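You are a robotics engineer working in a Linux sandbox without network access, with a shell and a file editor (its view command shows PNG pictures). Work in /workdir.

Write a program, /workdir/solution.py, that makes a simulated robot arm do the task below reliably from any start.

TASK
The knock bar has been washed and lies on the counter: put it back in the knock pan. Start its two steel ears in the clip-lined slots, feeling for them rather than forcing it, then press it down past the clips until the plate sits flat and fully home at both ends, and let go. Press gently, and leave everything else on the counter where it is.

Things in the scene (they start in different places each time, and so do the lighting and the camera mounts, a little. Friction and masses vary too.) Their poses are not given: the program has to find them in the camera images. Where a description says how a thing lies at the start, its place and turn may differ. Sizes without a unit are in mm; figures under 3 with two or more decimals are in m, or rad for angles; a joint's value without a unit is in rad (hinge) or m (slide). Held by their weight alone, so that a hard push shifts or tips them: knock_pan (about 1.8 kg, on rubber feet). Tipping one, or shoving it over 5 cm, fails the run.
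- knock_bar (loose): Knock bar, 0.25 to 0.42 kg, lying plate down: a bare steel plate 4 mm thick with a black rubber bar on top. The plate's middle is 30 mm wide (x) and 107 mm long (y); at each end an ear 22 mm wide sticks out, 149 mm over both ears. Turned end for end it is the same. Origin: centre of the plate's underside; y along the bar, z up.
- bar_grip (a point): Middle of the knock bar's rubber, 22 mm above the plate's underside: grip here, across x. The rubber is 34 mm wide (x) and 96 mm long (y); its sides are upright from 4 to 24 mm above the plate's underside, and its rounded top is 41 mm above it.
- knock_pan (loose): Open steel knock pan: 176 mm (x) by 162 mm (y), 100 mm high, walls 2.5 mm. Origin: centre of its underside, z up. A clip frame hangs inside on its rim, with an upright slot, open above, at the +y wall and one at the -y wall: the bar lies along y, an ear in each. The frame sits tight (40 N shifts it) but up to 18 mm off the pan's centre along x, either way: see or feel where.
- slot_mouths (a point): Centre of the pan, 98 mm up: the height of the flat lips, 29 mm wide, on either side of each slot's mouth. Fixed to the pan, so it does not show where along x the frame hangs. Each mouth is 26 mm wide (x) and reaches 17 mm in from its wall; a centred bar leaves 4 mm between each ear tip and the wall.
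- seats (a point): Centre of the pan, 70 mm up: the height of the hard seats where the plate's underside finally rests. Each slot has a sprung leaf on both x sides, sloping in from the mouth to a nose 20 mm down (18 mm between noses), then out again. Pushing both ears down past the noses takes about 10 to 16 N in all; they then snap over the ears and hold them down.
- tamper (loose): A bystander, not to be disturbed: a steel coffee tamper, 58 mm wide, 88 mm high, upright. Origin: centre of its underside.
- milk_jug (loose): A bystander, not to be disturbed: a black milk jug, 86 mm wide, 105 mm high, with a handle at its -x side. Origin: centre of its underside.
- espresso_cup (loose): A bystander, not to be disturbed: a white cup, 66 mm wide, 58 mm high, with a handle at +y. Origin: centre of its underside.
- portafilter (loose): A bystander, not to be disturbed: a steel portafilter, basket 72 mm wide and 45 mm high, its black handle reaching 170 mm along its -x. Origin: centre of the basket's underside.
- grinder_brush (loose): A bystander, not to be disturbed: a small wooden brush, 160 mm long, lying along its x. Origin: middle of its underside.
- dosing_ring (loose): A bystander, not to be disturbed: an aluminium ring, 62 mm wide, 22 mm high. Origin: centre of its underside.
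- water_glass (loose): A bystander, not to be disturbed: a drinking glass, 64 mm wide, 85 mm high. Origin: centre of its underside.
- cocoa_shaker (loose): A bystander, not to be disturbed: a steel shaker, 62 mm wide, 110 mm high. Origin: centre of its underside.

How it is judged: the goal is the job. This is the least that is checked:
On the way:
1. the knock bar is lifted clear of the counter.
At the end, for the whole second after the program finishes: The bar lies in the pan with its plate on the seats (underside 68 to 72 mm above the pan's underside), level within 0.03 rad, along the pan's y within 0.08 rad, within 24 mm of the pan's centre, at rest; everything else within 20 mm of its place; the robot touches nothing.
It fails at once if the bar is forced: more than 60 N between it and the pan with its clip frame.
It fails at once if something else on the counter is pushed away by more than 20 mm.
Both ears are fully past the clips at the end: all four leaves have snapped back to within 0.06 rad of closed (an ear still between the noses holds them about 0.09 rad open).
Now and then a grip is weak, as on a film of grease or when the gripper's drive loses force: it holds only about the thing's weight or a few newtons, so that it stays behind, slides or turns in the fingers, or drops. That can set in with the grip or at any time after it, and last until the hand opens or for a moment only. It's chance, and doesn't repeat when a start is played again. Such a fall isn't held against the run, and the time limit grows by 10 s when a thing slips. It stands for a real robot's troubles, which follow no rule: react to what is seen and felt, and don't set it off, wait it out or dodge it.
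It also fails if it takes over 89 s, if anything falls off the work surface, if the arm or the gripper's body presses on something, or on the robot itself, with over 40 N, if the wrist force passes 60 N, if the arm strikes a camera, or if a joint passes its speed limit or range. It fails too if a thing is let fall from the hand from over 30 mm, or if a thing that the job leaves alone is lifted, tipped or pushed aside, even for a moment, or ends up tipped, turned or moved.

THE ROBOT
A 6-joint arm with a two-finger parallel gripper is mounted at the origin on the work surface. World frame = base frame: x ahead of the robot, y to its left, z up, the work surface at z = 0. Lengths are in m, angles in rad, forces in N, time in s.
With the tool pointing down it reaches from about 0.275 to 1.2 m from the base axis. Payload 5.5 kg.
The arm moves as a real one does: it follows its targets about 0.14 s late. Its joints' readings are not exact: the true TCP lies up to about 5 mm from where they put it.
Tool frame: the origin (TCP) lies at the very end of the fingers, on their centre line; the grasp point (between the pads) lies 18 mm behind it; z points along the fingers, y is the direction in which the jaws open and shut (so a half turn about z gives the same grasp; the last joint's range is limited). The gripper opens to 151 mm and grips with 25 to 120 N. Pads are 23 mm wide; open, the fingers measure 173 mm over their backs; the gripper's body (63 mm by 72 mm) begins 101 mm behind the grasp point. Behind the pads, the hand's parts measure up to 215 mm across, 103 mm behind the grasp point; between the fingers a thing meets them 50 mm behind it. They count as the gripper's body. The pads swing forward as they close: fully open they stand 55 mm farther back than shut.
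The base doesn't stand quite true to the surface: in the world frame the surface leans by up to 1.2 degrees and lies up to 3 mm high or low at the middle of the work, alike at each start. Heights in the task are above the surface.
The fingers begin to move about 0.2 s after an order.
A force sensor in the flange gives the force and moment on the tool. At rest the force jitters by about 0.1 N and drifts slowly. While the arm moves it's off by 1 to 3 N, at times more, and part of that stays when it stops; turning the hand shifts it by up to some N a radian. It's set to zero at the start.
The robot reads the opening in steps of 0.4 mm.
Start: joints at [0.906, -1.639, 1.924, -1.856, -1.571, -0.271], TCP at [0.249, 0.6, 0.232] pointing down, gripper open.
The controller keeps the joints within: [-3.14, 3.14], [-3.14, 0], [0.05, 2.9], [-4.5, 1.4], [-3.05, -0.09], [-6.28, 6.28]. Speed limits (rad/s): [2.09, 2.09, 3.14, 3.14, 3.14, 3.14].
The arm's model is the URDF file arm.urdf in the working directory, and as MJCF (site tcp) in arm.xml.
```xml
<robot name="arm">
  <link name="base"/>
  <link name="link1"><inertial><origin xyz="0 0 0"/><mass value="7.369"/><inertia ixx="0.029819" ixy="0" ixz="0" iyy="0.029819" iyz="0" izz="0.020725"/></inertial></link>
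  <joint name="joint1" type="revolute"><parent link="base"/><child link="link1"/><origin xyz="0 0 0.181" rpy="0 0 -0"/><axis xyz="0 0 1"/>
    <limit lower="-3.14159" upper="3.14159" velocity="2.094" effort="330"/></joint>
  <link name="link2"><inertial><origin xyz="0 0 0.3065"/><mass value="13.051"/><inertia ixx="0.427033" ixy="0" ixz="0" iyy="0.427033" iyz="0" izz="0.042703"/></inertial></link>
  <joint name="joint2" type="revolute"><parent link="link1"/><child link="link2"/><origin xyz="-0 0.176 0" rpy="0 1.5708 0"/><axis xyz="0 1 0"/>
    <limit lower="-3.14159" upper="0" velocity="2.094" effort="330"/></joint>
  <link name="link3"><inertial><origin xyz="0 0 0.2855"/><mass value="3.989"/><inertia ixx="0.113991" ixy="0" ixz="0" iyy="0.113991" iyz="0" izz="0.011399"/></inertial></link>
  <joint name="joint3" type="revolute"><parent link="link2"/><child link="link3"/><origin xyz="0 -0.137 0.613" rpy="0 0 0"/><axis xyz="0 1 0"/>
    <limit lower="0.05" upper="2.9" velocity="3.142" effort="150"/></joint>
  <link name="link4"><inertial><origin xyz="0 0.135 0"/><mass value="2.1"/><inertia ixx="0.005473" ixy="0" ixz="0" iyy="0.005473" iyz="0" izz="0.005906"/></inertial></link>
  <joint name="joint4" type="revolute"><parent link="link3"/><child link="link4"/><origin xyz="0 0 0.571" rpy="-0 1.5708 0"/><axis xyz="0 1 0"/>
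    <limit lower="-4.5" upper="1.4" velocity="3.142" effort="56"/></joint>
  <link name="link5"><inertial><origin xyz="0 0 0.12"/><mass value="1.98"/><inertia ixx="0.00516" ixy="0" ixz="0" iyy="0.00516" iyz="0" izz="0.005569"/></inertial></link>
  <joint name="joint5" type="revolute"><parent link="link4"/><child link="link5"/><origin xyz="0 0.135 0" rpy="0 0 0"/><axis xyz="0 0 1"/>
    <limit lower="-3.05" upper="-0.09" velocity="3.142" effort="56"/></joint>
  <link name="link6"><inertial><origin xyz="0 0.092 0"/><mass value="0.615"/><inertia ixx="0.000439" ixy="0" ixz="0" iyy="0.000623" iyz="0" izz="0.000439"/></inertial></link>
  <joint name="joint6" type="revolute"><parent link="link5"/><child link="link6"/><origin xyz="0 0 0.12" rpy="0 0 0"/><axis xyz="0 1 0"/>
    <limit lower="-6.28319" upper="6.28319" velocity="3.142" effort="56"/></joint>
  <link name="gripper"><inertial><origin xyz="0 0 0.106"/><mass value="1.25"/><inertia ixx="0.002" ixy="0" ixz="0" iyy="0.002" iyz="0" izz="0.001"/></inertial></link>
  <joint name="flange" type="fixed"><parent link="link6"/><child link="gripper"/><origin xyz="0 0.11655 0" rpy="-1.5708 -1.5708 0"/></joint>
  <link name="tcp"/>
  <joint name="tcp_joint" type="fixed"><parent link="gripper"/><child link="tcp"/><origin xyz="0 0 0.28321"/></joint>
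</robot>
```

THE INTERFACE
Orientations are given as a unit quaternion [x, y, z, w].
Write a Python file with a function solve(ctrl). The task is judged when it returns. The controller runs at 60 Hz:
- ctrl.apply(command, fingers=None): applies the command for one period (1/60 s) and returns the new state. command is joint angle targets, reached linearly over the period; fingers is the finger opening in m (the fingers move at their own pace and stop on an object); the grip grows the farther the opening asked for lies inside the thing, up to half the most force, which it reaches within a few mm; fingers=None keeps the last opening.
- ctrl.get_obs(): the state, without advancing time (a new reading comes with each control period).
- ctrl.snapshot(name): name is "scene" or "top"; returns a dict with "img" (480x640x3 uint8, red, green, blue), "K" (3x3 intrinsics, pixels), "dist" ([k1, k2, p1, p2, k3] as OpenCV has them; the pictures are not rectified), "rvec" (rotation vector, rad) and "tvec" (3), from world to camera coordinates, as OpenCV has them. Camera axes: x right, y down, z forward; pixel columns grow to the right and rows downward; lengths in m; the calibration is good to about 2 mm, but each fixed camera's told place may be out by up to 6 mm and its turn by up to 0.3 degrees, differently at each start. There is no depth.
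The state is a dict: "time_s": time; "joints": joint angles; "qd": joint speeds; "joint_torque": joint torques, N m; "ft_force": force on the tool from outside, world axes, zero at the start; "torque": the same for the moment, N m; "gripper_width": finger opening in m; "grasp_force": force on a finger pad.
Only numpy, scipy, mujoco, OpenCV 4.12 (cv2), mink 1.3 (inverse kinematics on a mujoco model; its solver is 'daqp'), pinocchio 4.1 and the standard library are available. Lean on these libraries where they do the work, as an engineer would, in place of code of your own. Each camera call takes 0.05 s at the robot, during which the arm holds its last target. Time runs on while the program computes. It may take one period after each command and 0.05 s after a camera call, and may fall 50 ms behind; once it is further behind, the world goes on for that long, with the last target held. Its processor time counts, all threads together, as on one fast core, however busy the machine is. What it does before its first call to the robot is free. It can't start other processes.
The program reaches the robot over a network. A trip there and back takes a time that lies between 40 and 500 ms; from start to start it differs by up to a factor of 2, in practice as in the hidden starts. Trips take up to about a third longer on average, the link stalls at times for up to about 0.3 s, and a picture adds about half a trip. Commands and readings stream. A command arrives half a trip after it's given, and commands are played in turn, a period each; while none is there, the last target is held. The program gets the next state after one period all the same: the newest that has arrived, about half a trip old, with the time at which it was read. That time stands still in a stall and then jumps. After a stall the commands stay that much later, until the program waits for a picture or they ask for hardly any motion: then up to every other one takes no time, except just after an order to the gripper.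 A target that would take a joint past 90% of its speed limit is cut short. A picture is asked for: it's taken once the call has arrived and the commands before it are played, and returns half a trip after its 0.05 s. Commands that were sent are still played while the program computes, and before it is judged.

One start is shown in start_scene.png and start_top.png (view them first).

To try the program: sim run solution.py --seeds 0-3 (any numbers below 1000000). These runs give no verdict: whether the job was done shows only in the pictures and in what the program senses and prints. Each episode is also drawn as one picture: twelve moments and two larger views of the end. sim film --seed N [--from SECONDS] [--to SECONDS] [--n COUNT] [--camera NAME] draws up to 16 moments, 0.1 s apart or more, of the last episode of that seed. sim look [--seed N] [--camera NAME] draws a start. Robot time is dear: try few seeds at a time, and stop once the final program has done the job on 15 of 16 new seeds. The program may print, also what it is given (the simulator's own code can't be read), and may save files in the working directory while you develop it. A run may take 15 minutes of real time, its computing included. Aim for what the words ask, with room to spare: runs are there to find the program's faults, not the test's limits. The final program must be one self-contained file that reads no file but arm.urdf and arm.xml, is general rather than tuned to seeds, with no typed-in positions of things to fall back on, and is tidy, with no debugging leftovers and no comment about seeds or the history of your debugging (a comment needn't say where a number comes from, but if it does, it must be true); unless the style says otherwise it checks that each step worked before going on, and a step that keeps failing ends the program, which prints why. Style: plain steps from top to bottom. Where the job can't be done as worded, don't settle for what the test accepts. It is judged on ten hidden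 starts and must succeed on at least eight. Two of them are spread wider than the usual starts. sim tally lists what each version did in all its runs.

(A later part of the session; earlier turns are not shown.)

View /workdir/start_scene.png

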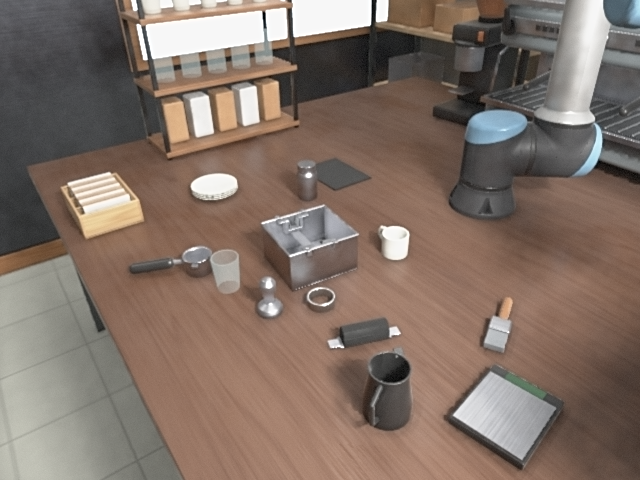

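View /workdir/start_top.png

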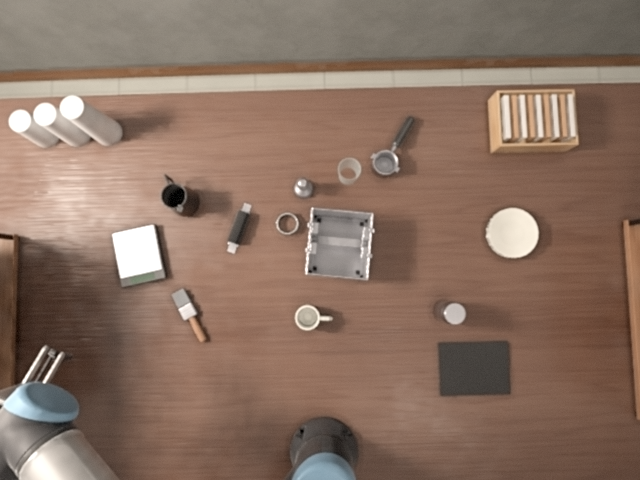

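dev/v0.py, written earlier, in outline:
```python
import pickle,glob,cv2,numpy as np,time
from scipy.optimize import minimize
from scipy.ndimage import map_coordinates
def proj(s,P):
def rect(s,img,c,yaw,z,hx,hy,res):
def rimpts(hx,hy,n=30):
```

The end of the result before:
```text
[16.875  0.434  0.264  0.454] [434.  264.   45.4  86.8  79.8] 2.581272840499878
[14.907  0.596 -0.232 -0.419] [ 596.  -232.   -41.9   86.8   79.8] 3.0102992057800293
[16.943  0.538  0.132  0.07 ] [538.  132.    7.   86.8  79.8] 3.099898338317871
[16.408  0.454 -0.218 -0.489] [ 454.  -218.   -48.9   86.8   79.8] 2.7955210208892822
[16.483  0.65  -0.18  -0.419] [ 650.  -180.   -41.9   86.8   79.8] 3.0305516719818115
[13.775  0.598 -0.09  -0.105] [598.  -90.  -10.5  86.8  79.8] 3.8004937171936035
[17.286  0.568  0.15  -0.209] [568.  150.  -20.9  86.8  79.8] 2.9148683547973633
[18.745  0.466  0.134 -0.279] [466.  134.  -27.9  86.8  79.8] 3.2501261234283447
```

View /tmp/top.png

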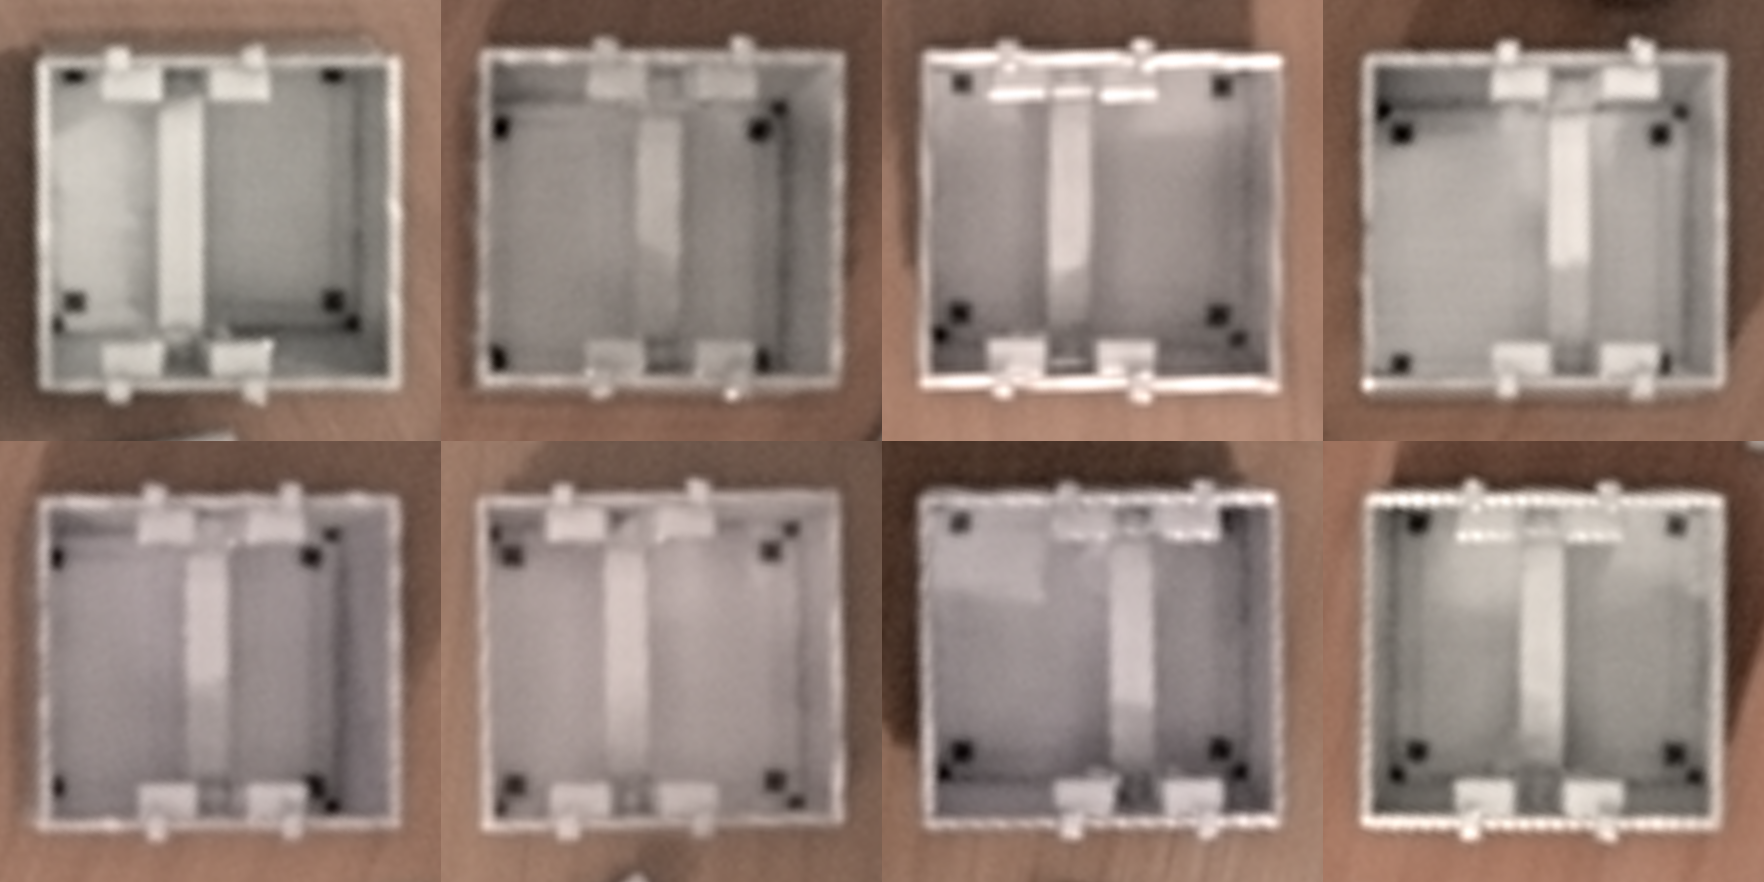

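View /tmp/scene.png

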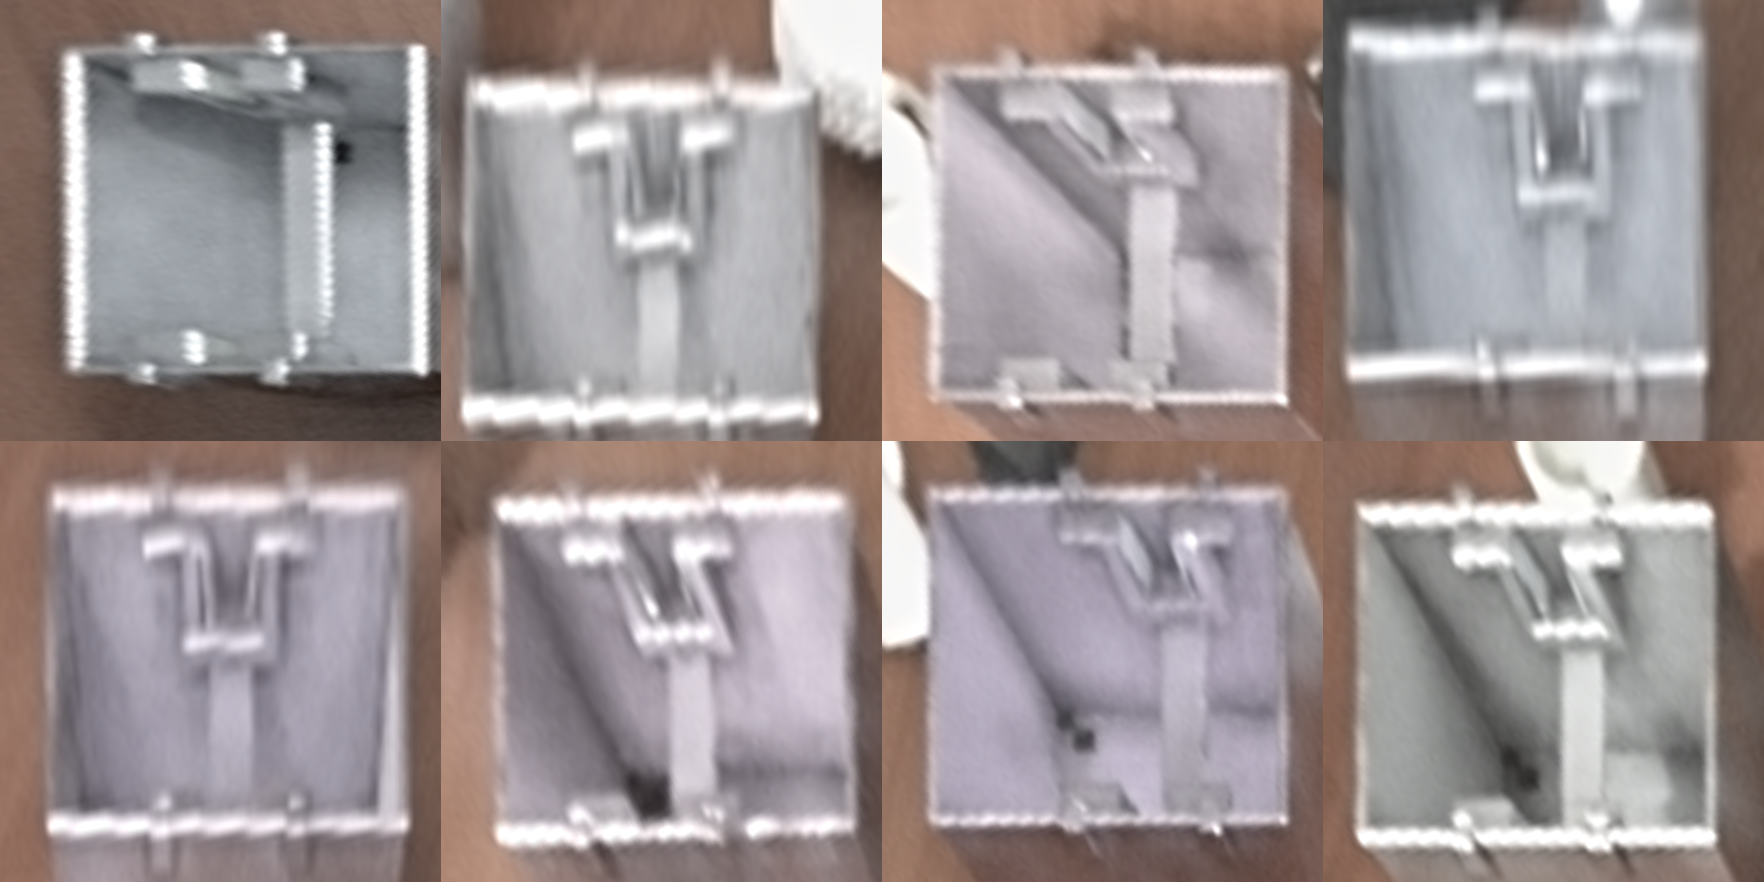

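```bash
cd /workdir; cat > dev/vis.py <<'E'
import cv2
import numpy as np
from scipy.ndimage import map_coordinates
from scipy.optimize import minimize
from scipy.spatial.transform import Rotation

def rot_z(a):
    return Rotation.from_euler('z', a).as_matrix()

class View:
    def __init__(self, shot):
        self.shot = shot
        self.R = cv2.Rodrigues(np.asarray(shot['rvec'], float))[0]
        self.t = np.asarray(shot['tvec'], float).ravel()
        self.eye = -self.R.T @ self.t
        rgb = shot['img'].astype(np.float32)
        self.light = rgb.min(axis=2)
        self.value = rgb.mean(axis=2)
        self.warm = (rgb[..., 0] - 0.5 * (rgb[..., 1] + rgb[..., 2])) / (rgb[..., 0] + 10)

    def project(self, pts):
        cam = pts @ self.R.T + self.t
        x, y = cam[..., 0] / cam[..., 2], cam[..., 1] / cam[..., 2]
        k1, k2, p1, p2, k3 = np.ravel(self.shot['dist'])
        r2 = x * x + y * y
        radial = 1 + r2 * (k1 + r2 * (k2 + r2 * k3))
        u = x * radial + 2 * p1 * x * y + p2 * (r2 + 2 * x * x)
        v = y * radial + 2 * p2 * x * y + p1 * (r2 + 2 * y * y)
        K = self.shot['K']
        return np.stack([K[0][0] * u + K[0][2], K[1][1] * v + K[1][2]], axis=-1)

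    def sample(self, layer, pts):
        uv = self.project(pts)
        return map_coordinates(layer, [uv[..., 1], uv[..., 0]], order=1, mode='nearest', output=float)

CELL = 0.003
XS, YS = np.arange(0.15, 1.0, CELL), np.arange(-0.6, 0.6, CELL)

def plan(view, layer, z):
    x, y = np.meshgrid(XS, YS)
    uv = view.project(np.stack([x, y, np.full_like(x, z)], axis=-1)).astype(np.float32)
    return cv2.remap(layer, uv, None, cv2.INTER_LINEAR)

def patch(x0, x1, y0, y1, z, step=0.002):
    x, y = np.meshgrid(np.linspace(x0, x1, int(abs(x1-x0)/step+1.5)), np.linspace(y0, y1, int(abs(y1-y0)/step+1.5)))
    return np.c_[x.ravel(), y.ravel(), np.full(x.size, z)]
E
cat > dev/v1.py <<'E'
import sys;sys.path.insert(0,'dev')
from vis import *
import pickle,glob,time
D=[pickle.load(open(f,'rb')) for f in sorted(glob.glob('data/cap*'))]
from v0 import rect
px=[(351,241),(243,244),(397,280),(271,223),(238,273),(283,255),(334,298),(346,263)]
out=[]
for d,p in zip(D,px):
    v=View(d['top']);r=v.R.T@np.linalg.inv(d['top']['K'])@np.r_[p,1];c=v.eye+r*(0.02-v.eye[2])/r[2]
    a=rect(d['top'],d['top']['img'],c,0,.02,.11,.11,.001)[...,::-1]
    w=rect(d['top'],v.warm,c,0,.02,.11,.11,.001);b=rect(d['scene'],d['scene']['img'],c,0,.02,.11,.11,.001)[...,::-1]
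    out.append(np.vstack([a,cv2.cvtColor(np.clip(w*600+30,0,255).astype(np.uint8),cv2.COLOR_GRAY2BGR),b]))
    print(c,a[110,110],w[110,110],np.median(a.reshape(-1,3),0),np.median(w))
cv2.imwrite('/tmp/z.png',np.hstack(out))
E
python3 dev/v1.py
```

View /tmp/z.png

```text
[ 0.59542778 -0.09817887  0.02      ] [78 85 91] 0.09405941 [110. 128. 160.] 0.23904571
[0.59157161 0.19869548 0.02      ] [70 75 81] 0.09320768 [ 94. 112. 148.] 0.28495273
[ 0.47257753 -0.22010802  0.02      ] [81 88 92] 0.073839955 [100. 119. 157.] 0.28409454
[0.65324779 0.11531598 0.02      ] [ 92  99 105] 0.08260869 [ 93. 113. 150.] 0.29676652
[0.50758696 0.2312748  0.02      ] [81 88 94] 0.09131134 [109. 127. 166.] 0.26875544
[0.56085434 0.07910999 0.02      ] [73 79 89] 0.13131313 [ 99. 116. 147.] 0.25943208
[ 0.42618864 -0.05757657  0.02      ] [70 75 79] 0.07306268 [ 81.  98. 130.] 0.29521433
[ 0.53569853 -0.07379856  0.02      ] [84 88 94] 0.07692308 [ 91. 110. 150.] 0.312378
```

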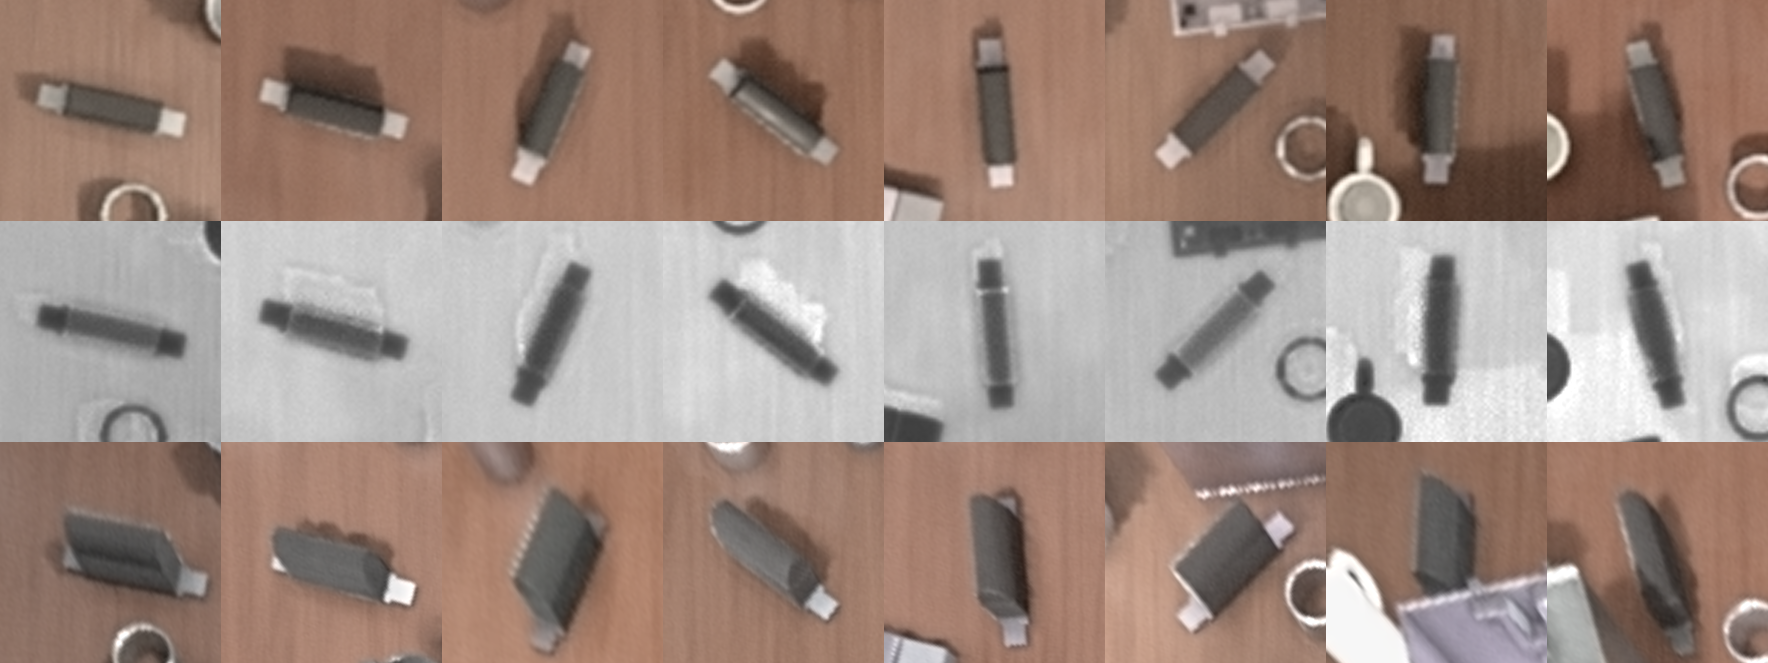

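```bash
cd /workdir; python3 - <<'E'
s=open('dev/vis.py').read()
s=s[:s.index('CELL = ')]
s+='''
CELL = 0.003
GRID = np.stack(np.meshgrid(np.arange(0.15, 1.0, CELL), np.arange(-0.62, 0.62, CELL)), axis=-1)

def plan(view, layer, z):
    uv = view.project(np.dstack([GRID, np.full(GRID.shape[:2], z)]))
    return cv2.remap(layer, uv.astype(np.float32), None, cv2.INTER_LINEAR)

def around(layer, cells, yaw, offsets):
    step = np.rint(np.asarray(offsets) @ rot_z(yaw)[:2, :2].T / CELL).astype(int)
    rows = np.clip(cells[:, :1] + step[:, 1], 0, layer.shape[0] - 1)
    cols = np.clip(cells[:, 1:] + step[:, 0], 0, layer.shape[1] - 1)
    return layer[rows, cols]

def best_pose(score, cells, yaws):
    scores = np.array([score(yaw) for yaw in yaws])
    k, i = np.unravel_index(scores.argmax(), scores.shape)
    return np.r_[GRID[tuple(cells[i])], yaws[k]], scores[k, i]

def place(pose, pts):
    return pts @ rot_z(pose[2]).T + [pose[0], pose[1], 0]

def refine(score, start, steps):
    n = len(start)
    fit = minimize(lambda p: -score(start + p * steps), np.zeros(n), method='Nelder-Mead',
                   options=dict(initial_simplex=np.vstack([np.zeros(n), np.eye(n)]), xatol=0.02, fatol=np.inf))
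    return start + fit.x * steps

def mirrored(pts):
    return np.concatenate([np.asarray(pts) * [sx, sy, 1][:np.shape(pts)[1]] for sx in (1, -1) for sy in (1, -1)])

def line(a, b, n):
    return np.linspace(a, b, n)

def find_pan(view):
    ridge = np.clip(view.light - cv2.GaussianBlur(view.light, (0, 0), 1.5), -8, 25)
    ridges = plan(view, ridge, 0.1)
    warm = plan(view, view.warm, 0.1)
    grey = (warm < 0.6 * np.median(warm)).astype(np.float32)
    cells = np.argwhere((cv2.blur(grey, (37, 37)) > 0.85) & (cv2.blur(grey, (81, 81)) < 0.85))
    rim = mirrored(np.r_[line([0.006, 0.080], [0.080, 0.080], 7), line([0.087, 0.006], [0.087, 0.074], 7)])
    pose, score = best_pose(lambda yaw: around(ridges, cells, yaw, rim).mean(axis=1), cells, np.radians(np.arange(-90, 90, 2.)))
    def on_rim(p):
        pts = mirrored(np.r_[line([0.002, p[4], 0.1], [0.082, p[4], 0.1], 20), line([p[3], 0.002, 0.1], [p[3], 0.075, 0.1], 20)])
        return view.sample(ridge, place(p, pts)).mean()
    pose = refine(on_rim, np.r_[pose, .0868, .0798], np.array([.001, .001, .01, .001, .001]))
    xs = np.arange(-0.024, 0.024, 0.00025)
    def contrast(inner, outer):
        return np.array([(view.sample(view.light, place(pose, mirrored(inner) + [x, 0, 0])) - view.sample(view.light, place(pose, mirrored(outer) + [x, 0, 0]))).mean() for x in xs])
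    hooks = contrast([[x, 0.0855, 0.1] for x in (0.031, 0.034, 0.037) * 2], [[x, 0.0855, 0.1] for x in (0.021, 0.024, 0.027, 0.041, 0.044, 0.047)])
    lips = contrast([[x, y, 0.098] for x in (0.0155, 0.0395) for y in (.065, .069, .073)], [[x, y, 0.098] for x in (0.0105, 0.0445) for y in (.065, .069, .073)])
    return pose, score, len(cells), xs[hooks.argmax()], hooks.max(), xs[lips.argmax()], lips.max(), xs[(lips+hooks).argmax()]

def find_bar(view, z=0.0):
    warm = cv2.blur(plan(view, view.warm, z + 0.02), (3, 3))
    light = np.log(cv2.blur(plan(view, view.light, z + 0.02), (3, 3)) + 10)
    wood = np.median(warm)
    cells = np.argwhere((warm < 0.75 * wood) & (light < np.median(light) + 0.25))
    cells = cells[(cells.sum(axis=1) % 2 == 0)]
    rubber = [[0, y] for y in (-0.034, -0.017, 0, 0.017, 0.034)]
    ears = [[0, -0.063], [0, 0.063]]
    beside = mirrored([[0.028, 0.015], [0.028, 0.04], [0.022, 0.065], [0.004, 0.087]])
    def score(yaw):
        bright = around(light, cells, yaw, ears).min(axis=1) - around(light, cells, yaw, rubber).max(axis=1)
        grey = around(warm, cells, yaw, beside).mean(axis=1) - around(warm, cells, yaw, rubber + ears).max(axis=1)
        return np.clip(bright, 0, 0.7) * np.clip(grey / wood, 0, 0.7)
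    pose, s = best_pose(score, cells, np.radians(np.arange(-90, 90, 5.)))
    far = np.linalg.norm(GRID[cells[:,0],cells[:,1]]-pose[:2],axis=1)>.04
    n=len(cells);cells=cells[far]
    _, s2 = best_pose(score, cells, np.radians(np.arange(-90, 90, 5.)))
    edge = np.r_[line([0.011, 0.058, z + 0.004], [0.011, 0.072, z + 0.004], 5), line([0.001, 0.0745, z + 0.004], [0.008, 0.0745, z + 0.004], 4)]
    out = np.r_[np.tile([0.002, 0, 0], (5, 1)), np.tile([0, 0.002, 0], (4, 1))]
    inner, outer = mirrored(edge - out), mirrored(edge + out)
    cool = np.minimum(view.warm, wood)
    p2 = refine(lambda p: (view.sample(cool, place(p, outer)) - view.sample(cool, place(p, inner))).mean(), pose, np.array([.002, .002, .03]))
    return p2, s, s2, n, (p2-pose)*1000
'''
open('dev/vis.py','w').write(s)
E
cat > dev/v2.py <<'E'
import sys;sys.path.insert(0,'dev')
from vis import *
import pickle,glob,time
np.set_printoptions(precision=4,suppress=True,linewidth=200)
D=[pickle.load(open(f,'rb')) for f in sorted(glob.glob('data/cap*'))]
from v0 import rect
out=[]
for d in D:
  for n in ('top','top2'):
    t=time.process_time();v=View(d[n]);p=find_pan(v);t1=time.process_time();b=find_bar(v)
    print(p[0],np.array(p[1:]),round(t1-t,2),'|',b[0],np.array(b[1:4]),b[4].round(),round(time.process_time()-t1,2))
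  a=rect(d['top'],d['top']['img'],b[0],b[0][2],.004,.05,.1,.0005)[...,::-1].copy();cv2.rectangle(a,(78,51),(122,349),(0,255,0));out.append(a)
cv2.imwrite('/tmp/z.png',np.hstack(out))
E
python3 dev/v2.py
```

View /tmp/z.png

```text
[0.4329 0.2649 0.4471 0.0877 0.0809] [  18.4772 2046.       -0.0162   74.4224   -0.0162   58.9921   -0.0162] 0.57 | [ 0.5985 -0.1003 -1.3573] [   0.3344    0.0861 3856.    ] [ 5. -2. 39.] 0.4
[0.4329 0.2649 0.4468 0.0877 0.0808] [  18.6236 2048.       -0.0162   74.3547   -0.0162   58.7609   -0.0162] 0.54 | [ 0.5984 -0.1002 -1.3587] [   0.3409    0.0911 3854.    ] [  7.   1. -50.] 0.4
[ 0.5954 -0.2327 -0.4111  0.0883  0.0813] [  15.1726 2125.        0.0048   56.3353    0.0058   40.3957    0.0055] 0.52 | [ 0.5952  0.1994 -1.3092] [   0.4328    0.0413 3759.    ] [ 4.  0. -0.] 0.4
[ 0.5954 -0.2327 -0.4108  0.0883  0.0813] [  15.2354 2124.        0.0048   56.4668    0.0058   39.9333    0.0055] 0.58 | [ 0.5954  0.1992 -1.3075] [   0.4412    0.0423 3731.    ] [4. 0. 1.] 0.4
[0.5375 0.1318 0.0796 0.0878 0.081 ] [  16.9539 2058.       -0.0142   65.0239   -0.0142   48.4939   -0.0142] 0.45 | [ 0.4711 -0.22    0.4109] [   0.3709    0.0502 4051.    ] [ -3.  -2. -25.] 0.32
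[0.5375 0.1317 0.0795 0.0878 0.081 ] [  16.8256 2060.       -0.014    64.8862   -0.0142   48.7379   -0.0142] 0.53 | [ 0.4712 -0.22    0.4109] [   0.3763    0.0494 4041.    ] [   0.    1. -113.] 0.27
[ 0.4543 -0.2182 -0.4894  0.088   0.0813] [  15.4067 2171.        0.0155   86.7223    0.0158   63.755     0.0155] 0.43 | [ 0.6569  0.1183 -0.9052] [   0.3422    0.0055 3058.    ] [ -0.   3. -33.] 0.22
[ 0.4544 -0.2182 -0.4889  0.088   0.0813] [  15.2767 2175.        0.0153   87.0298    0.0158   63.643     0.0155] 0.39 | [ 0.6569  0.1182 -0.9031] [   0.3431    0.005  3049.    ] [ -0.   3. -30.] 0.23
[ 0.6499 -0.1792 -0.4238  0.0876  0.0808] [  15.4204 2022.        0.0023   64.9188    0.0015   44.4039    0.0018] 0.39 | [ 0.5094  0.2366 -0.0909] [   0.2797    0.0387 3959.    ] [-1.  5. -4.] 0.27
[ 0.6499 -0.1793 -0.4243  0.0876  0.0808] [  15.599  2017.        0.0023   65.5335    0.0015   44.5442    0.0018] 0.5 | [ 0.5095  0.2364 -0.0897] [   0.2782    0.0391 3947.    ] [-0.  4. -2.] 0.31
[ 0.5974 -0.0904 -0.1229  0.0879  0.0812] [  12.5768 1891.       -0.0135   61.0667   -0.0137   40.2408   -0.0135] 0.37 | [0.5612 0.0789 0.7841] [   0.2961    0.0071 3066.    ] [-3.  3. -1.] 0.23
[ 0.5974 -0.0905 -0.1244  0.088   0.0812] [  12.5465 1889.       -0.0132   60.5039   -0.0137   39.5408   -0.0135] 0.37 | [0.5615 0.079  0.781 ] [   0.3005    0.0098 3062.    ] [-2.  3. -4.] 0.23
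[ 0.5676  0.1495 -0.2204  0.0876  0.081 ] [  16.5259 2215.        0.018    68.2993    0.0183   56.3594    0.018 ] 0.35 | [ 0.429  -0.0591  0.0429] [   0.3862    0.0459 3402.    ] [  3.   3. -44.] 0.24
[ 0.5676  0.1495 -0.2206  0.0876  0.081 ] [  16.4227 2222.        0.018    68.6174    0.0183   56.3898    0.018 ] 0.38 | [ 0.4289 -0.0591  0.0416] [   0.3882    0.043  3390.    ] [  3.   3. -46.] 0.23
[ 0.4656  0.1339 -0.2719  0.0875  0.0809] [  17.5785 2122.       -0.0015   82.5873   -0.0012   47.0345   -0.0015] 0.38 | [ 0.5346 -0.0711 -0.2475] [   0.3242    0.0577 3389.    ] [-2. -0. 14.] 0.23
[ 0.4656  0.134  -0.2717  0.0875  0.0809] [  17.6402 2124.       -0.0015   82.5076   -0.0012   46.7967   -0.0015] 0.39 | [ 0.5349 -0.0712 -0.2524] [   0.3229    0.056  3378.    ] [ 4. -0.  9.] 0.24
```

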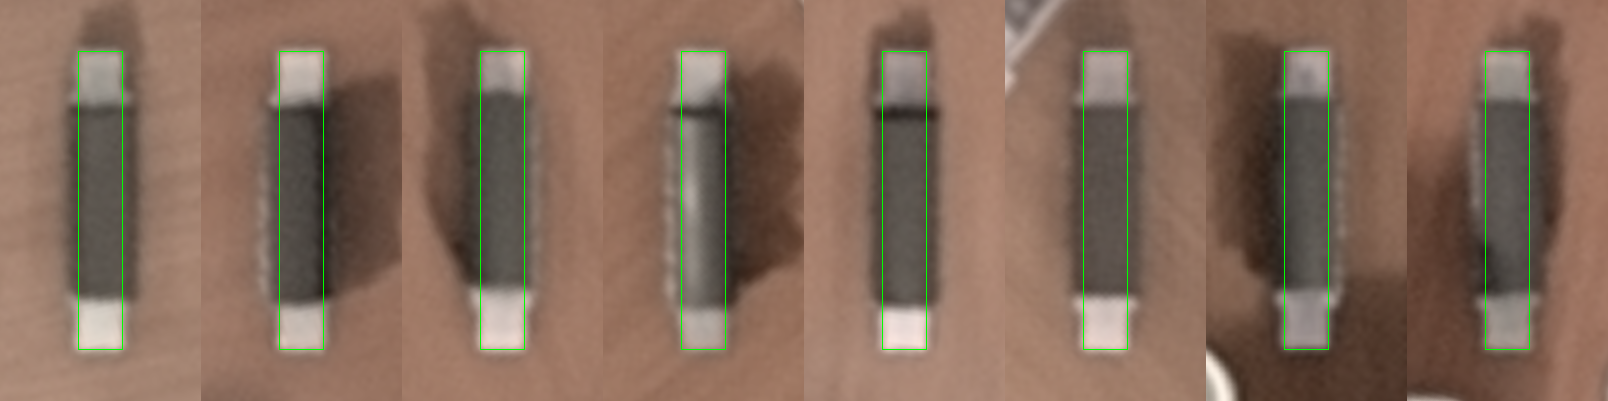

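```bash
cd /workdir; cat > dev/arm0.py <<'E'
import mink, mujoco
DT = 1/60
def hand_down(yaw):
    c, s = np.cos(yaw), np.sin(yaw)
    return np.array([[-s, c, 0], [c, s, 0], [0, 0, -1.0]]).T

class Arm:
    def __init__(self):
        self.model = mujoco.MjModel.from_xml_path('arm.xml')
        self.ik = mink.Configuration(self.model)
        self.fk = mink.Configuration(self.model)
        self.task = mink.FrameTask('tcp', 'site', position_cost=1.0, orientation_cost=0.5)
    def connect(self, ctrl):
        self.ctrl = ctrl
        self.obs = ctrl.get_obs()
        self.ik.update(np.array(self.obs['joints']))
        self.pos, self.rot = self.measured()
    def measured(self):
        self.fk.update(np.array(self.obs['joints']))
        T = self.fk.get_transform_frame_to_world('tcp', 'site')
        return T.translation().copy(), T.rotation().as_matrix()
    def step(self, pos, rot, fingers=None):
        self.pos, self.rot = np.array(pos), rot
        self.task.set_target(mink.SE3.from_rotation_and_translation(mink.SO3.from_matrix(rot), self.pos))
        for _ in range(2):
            self.ik.integrate_inplace(mink.solve_ik(self.ik, [self.task], 1.0, 'daqp', damping=1e-8, limits=[]), 1.0)
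        self.obs = self.ctrl.apply(self.ik.q.copy(), fingers)
    def hold(self, t, fingers=None):
        for _ in range(int(t/DT)): self.step(self.pos, self.rot, fingers)
    def move(self, pos, rot=None, speed=0.3, fingers=None):
        p0, r0 = self.pos, self.rot
        turn = Rotation.from_matrix((r0 if rot is None else rot) @ r0.T).as_rotvec()
        d = np.linalg.norm(pos - p0)
        T = max(1.5*d/speed, np.sqrt(6*d/1.0), 1.5*np.linalg.norm(turn)/1.5, np.sqrt(6*np.linalg.norm(turn)/4), 0.2)
        for u in np.linspace(0, 1, int(T/DT)+1)[1:]:
            s = u*u*(3-2*u)
            self.step(p0 + s*(pos-p0), Rotation.from_rotvec(s*turn).as_matrix() @ r0, fingers)
E
cat > dev/rec.py <<'E'

_solve = solve
def solve(ctrl):
    import pickle, time
    class P:
        log=[]; shots=[]
        def apply(s,c,fingers=None):
            o=ctrl.apply(c,fingers); s.log.append((np.array(c),fingers,o)); return o
        def get_obs(s): return ctrl.get_obs()
        def snapshot(s,n):
            r=ctrl.snapshot(n); s.shots.append((n,len(s.log),r,ctrl.get_obs())); return r
    p=P()
    try: _solve(p)
    finally:
        f='data/run_%d.pkl'%(time.time_ns()//1000000%10**9); print(f)
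        pickle.dump((p.log,p.shots),open(f,'wb'))
E
cat > dev/ex1_main.py <<'E'
def feel(arm, d, dist, F, v, lead):
    arm.hold(.6); f0=np.array(arm.obs['ft_force']); p0=arm.pos.copy()
    while (arm.pos-p0)@d<dist:
        if -(arm.obs['ft_force']-f0)@d>F: return arm.measured()[0]
        go=(arm.pos-arm.measured()[0])@d<lead
        arm.step(arm.pos+d*v*DT*go,arm.rot)
def solve(ctrl):
    arm=Arm();arm.connect(ctrl)
    v=View(ctrl.snapshot('top'));ctrl.snapshot('scene');P=find_pan(v);pan=P[0];off=P[-1];bar=find_bar(v)[0]
    print(pan,off,bar,arm.rot)
    y0=np.arctan2(arm.rot[1,1],arm.rot[0,1])
    near=lambda a,b:b+(a-b+np.pi/2)%np.pi-np.pi/2
    yb=near(bar[2],y0);yp=near(pan[2],yb)
    Z=np.array([0,0,1.])
    arm.move(np.r_[bar[:2],.2],hand_down(yb),fingers=.066)
    arm.move(np.r_[bar[:2],.018])
    c=feel(arm,-Z,.04,3,.004,.002);print('counter',c,arm.pos,arm.obs['time_s'])
    arm.hold(.8)
    arm.move(c+.010*Z);arm.hold(2,fingers=.02);print(arm.obs)
    g=arm.pos.copy()
    arm.move(g+.14*Z);arm.hold(.7);print(arm.obs)
    s=place(pan,np.array([off,0,g[2]+.13]))
    arm.move(s,hand_down(yp));arm.hold(.6)
    ctrl.snapshot('top');ctrl.snapshot('scene')
    ax=rot_z(pan[2])[:,1]
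    for a in (-.3,-.5):
        arm.move(s,Rotation.from_rotvec(ax*a).as_matrix()@hand_down(yp));arm.hold(.6)
        ctrl.snapshot('top');ctrl.snapshot('scene')
    arm.move(s,hand_down(yp))
    arm.move(s-.018*Z)
    c=feel(arm,-Z,.05,4,.004,.002);print('pan',c,c-g,arm.pos,arm.obs['time_s'])
    arm.hold(1.5);print(arm.obs)
    ctrl.snapshot('top');ctrl.snapshot('scene')
E
cat dev/vis.py dev/arm0.py dev/ex1_main.py dev/rec.py > dev/ex1.py; sim run dev/ex1.py --seeds 1-2
```

```text
seed 1: ran (35.31 s, 0.17 s of it while the program computed)
  peaks (forces smoothed over 0.04 s; joint_speed as a share of its limit): {'wrist_N': 52.26, 'joint_speed': 0.47}
  printed:
    [0.43292111 0.26488729 0.44706973 0.0877019  0.0808555 ] -0.016249999999999994 [ 0.59850545 -0.10032709 -1.35732419] [[ 3.83694795e-01  9.23459964e-01  3.03899382e-06]
     [ 9.23459964e-01 -3.83694795e-01 -5.94870554e-06]
     [-4.32734529e-06  5.08887647e-06 -1.00000000e+00]]
    counter [ 0.59853778 -0.10035734 -0.00488905] [ 0.59850545 -0.10032709 -0.0066    ] 13.0
    {'time_s': 16.0667, 'joints': array([-0.45689657, -1.50229548,  2.24753608, -2.31739639, -1.57082147,
           -0.67037948]), 'qd': array([-0.0007468 ,  0.00076924,  0.0019271 ,  0.00019153, -0.00129983,
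           -0.00037577]), 'joint_torque': array([ 7.42065873e-02, -3.94372768e+01, -3.26631504e+01, -3.82923707e+00,
            6.58268511e-02,  4.06227134e-03]), 'ft_force': array([-6.9132331 , -0.01433698,  8.97955377]), 'torque': array([ 0.12704298,  0.45938814, -0.00226984]), 'grasp_force': 61.04004979133606, 'gripper_width': 0.031374}
    {'time_s': 17.675, 'joints': array([-0.45690388, -1.65800807,  2.10554792, -2.01768512, -1.57079455,
           -0.67038025]), 'qd': array([-0.00055955, -0.00072409, -0.0015866 ,  0.00161649, -0.00053401,
           -0.00063177]), 'joint_torque': array([ 2.62588254e-01, -3.89056221e+01, -4.66201973e+01, -4.93782965e+00,
            1.43743255e-03,  6.90514480e-05]), 'ft_force': array([-6.03172488, -0.98576441, -4.01292815]), 'torque': array([-0.03264096,  0.02291163, -0.01869152]), 'grasp_force': 61.03675067424774, 'gripper_width': 0.031374}
    pan [0.41809017 0.2578386  0.10319822] [-0.18044761  0.35819594  0.09808727] [0.41826819 0.25786201 0.10137762] 31.4
    {'time_s': 32.8833, 'joints': array([ 0.19048792, -1.84054223,  2.33370062, -2.06476651, -1.57069536,
            1.31414683]), 'qd': array([ 0.00036572, -0.00036901,  0.00107904,  0.00094911,  0.00024384,
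           -0.00031591]), 'joint_torque': array([  0.36719536, -14.49670216, -39.95475869,  -4.59240978,
            -0.22860321,   0.17444212]), 'ft_force': array([-12.43245448,   3.97881882,   8.76764436]), 'torque': array([0.04162665, 1.15282552, 0.01764219]), 'grasp_force': 62.4498376250267, 'gripper_width': 0.031374}
    data/run_215432438.pkl
seed 2: stopped at 13.14 s: the force at the wrist passed 60 N (13.14 s, 0.25 s of it while the program computed)
  peaks (forces smoothed over 0.04 s; joint_speed as a share of its limit): {'wrist_N': 60.08, 'joint_speed': 0.25}
  printed:
    [ 0.59536484 -0.23272072 -0.41108734  0.08828376  0.08131057] 0.005500000000000026 [ 0.5952156   0.19938016 -1.30918104] [[ 3.83692423e-01  9.23460949e-01  2.48102776e-06]
     [ 9.23460949e-01 -3.83692422e-01 -1.49926884e-05]
     [-1.28932107e-05  8.04371317e-06 -1.00000000e+00]]
    counter [ 0.59522719  0.19937546 -0.00586363] [ 0.5952156   0.19938016 -0.00786667] 12.6333
    data/run_215361097.pkl
seed 1 drawn, picture: /workdir/pics/film_10_1.png
seed 2 drawn, picture: /workdir/pics/film_10_2.png
2 run
```

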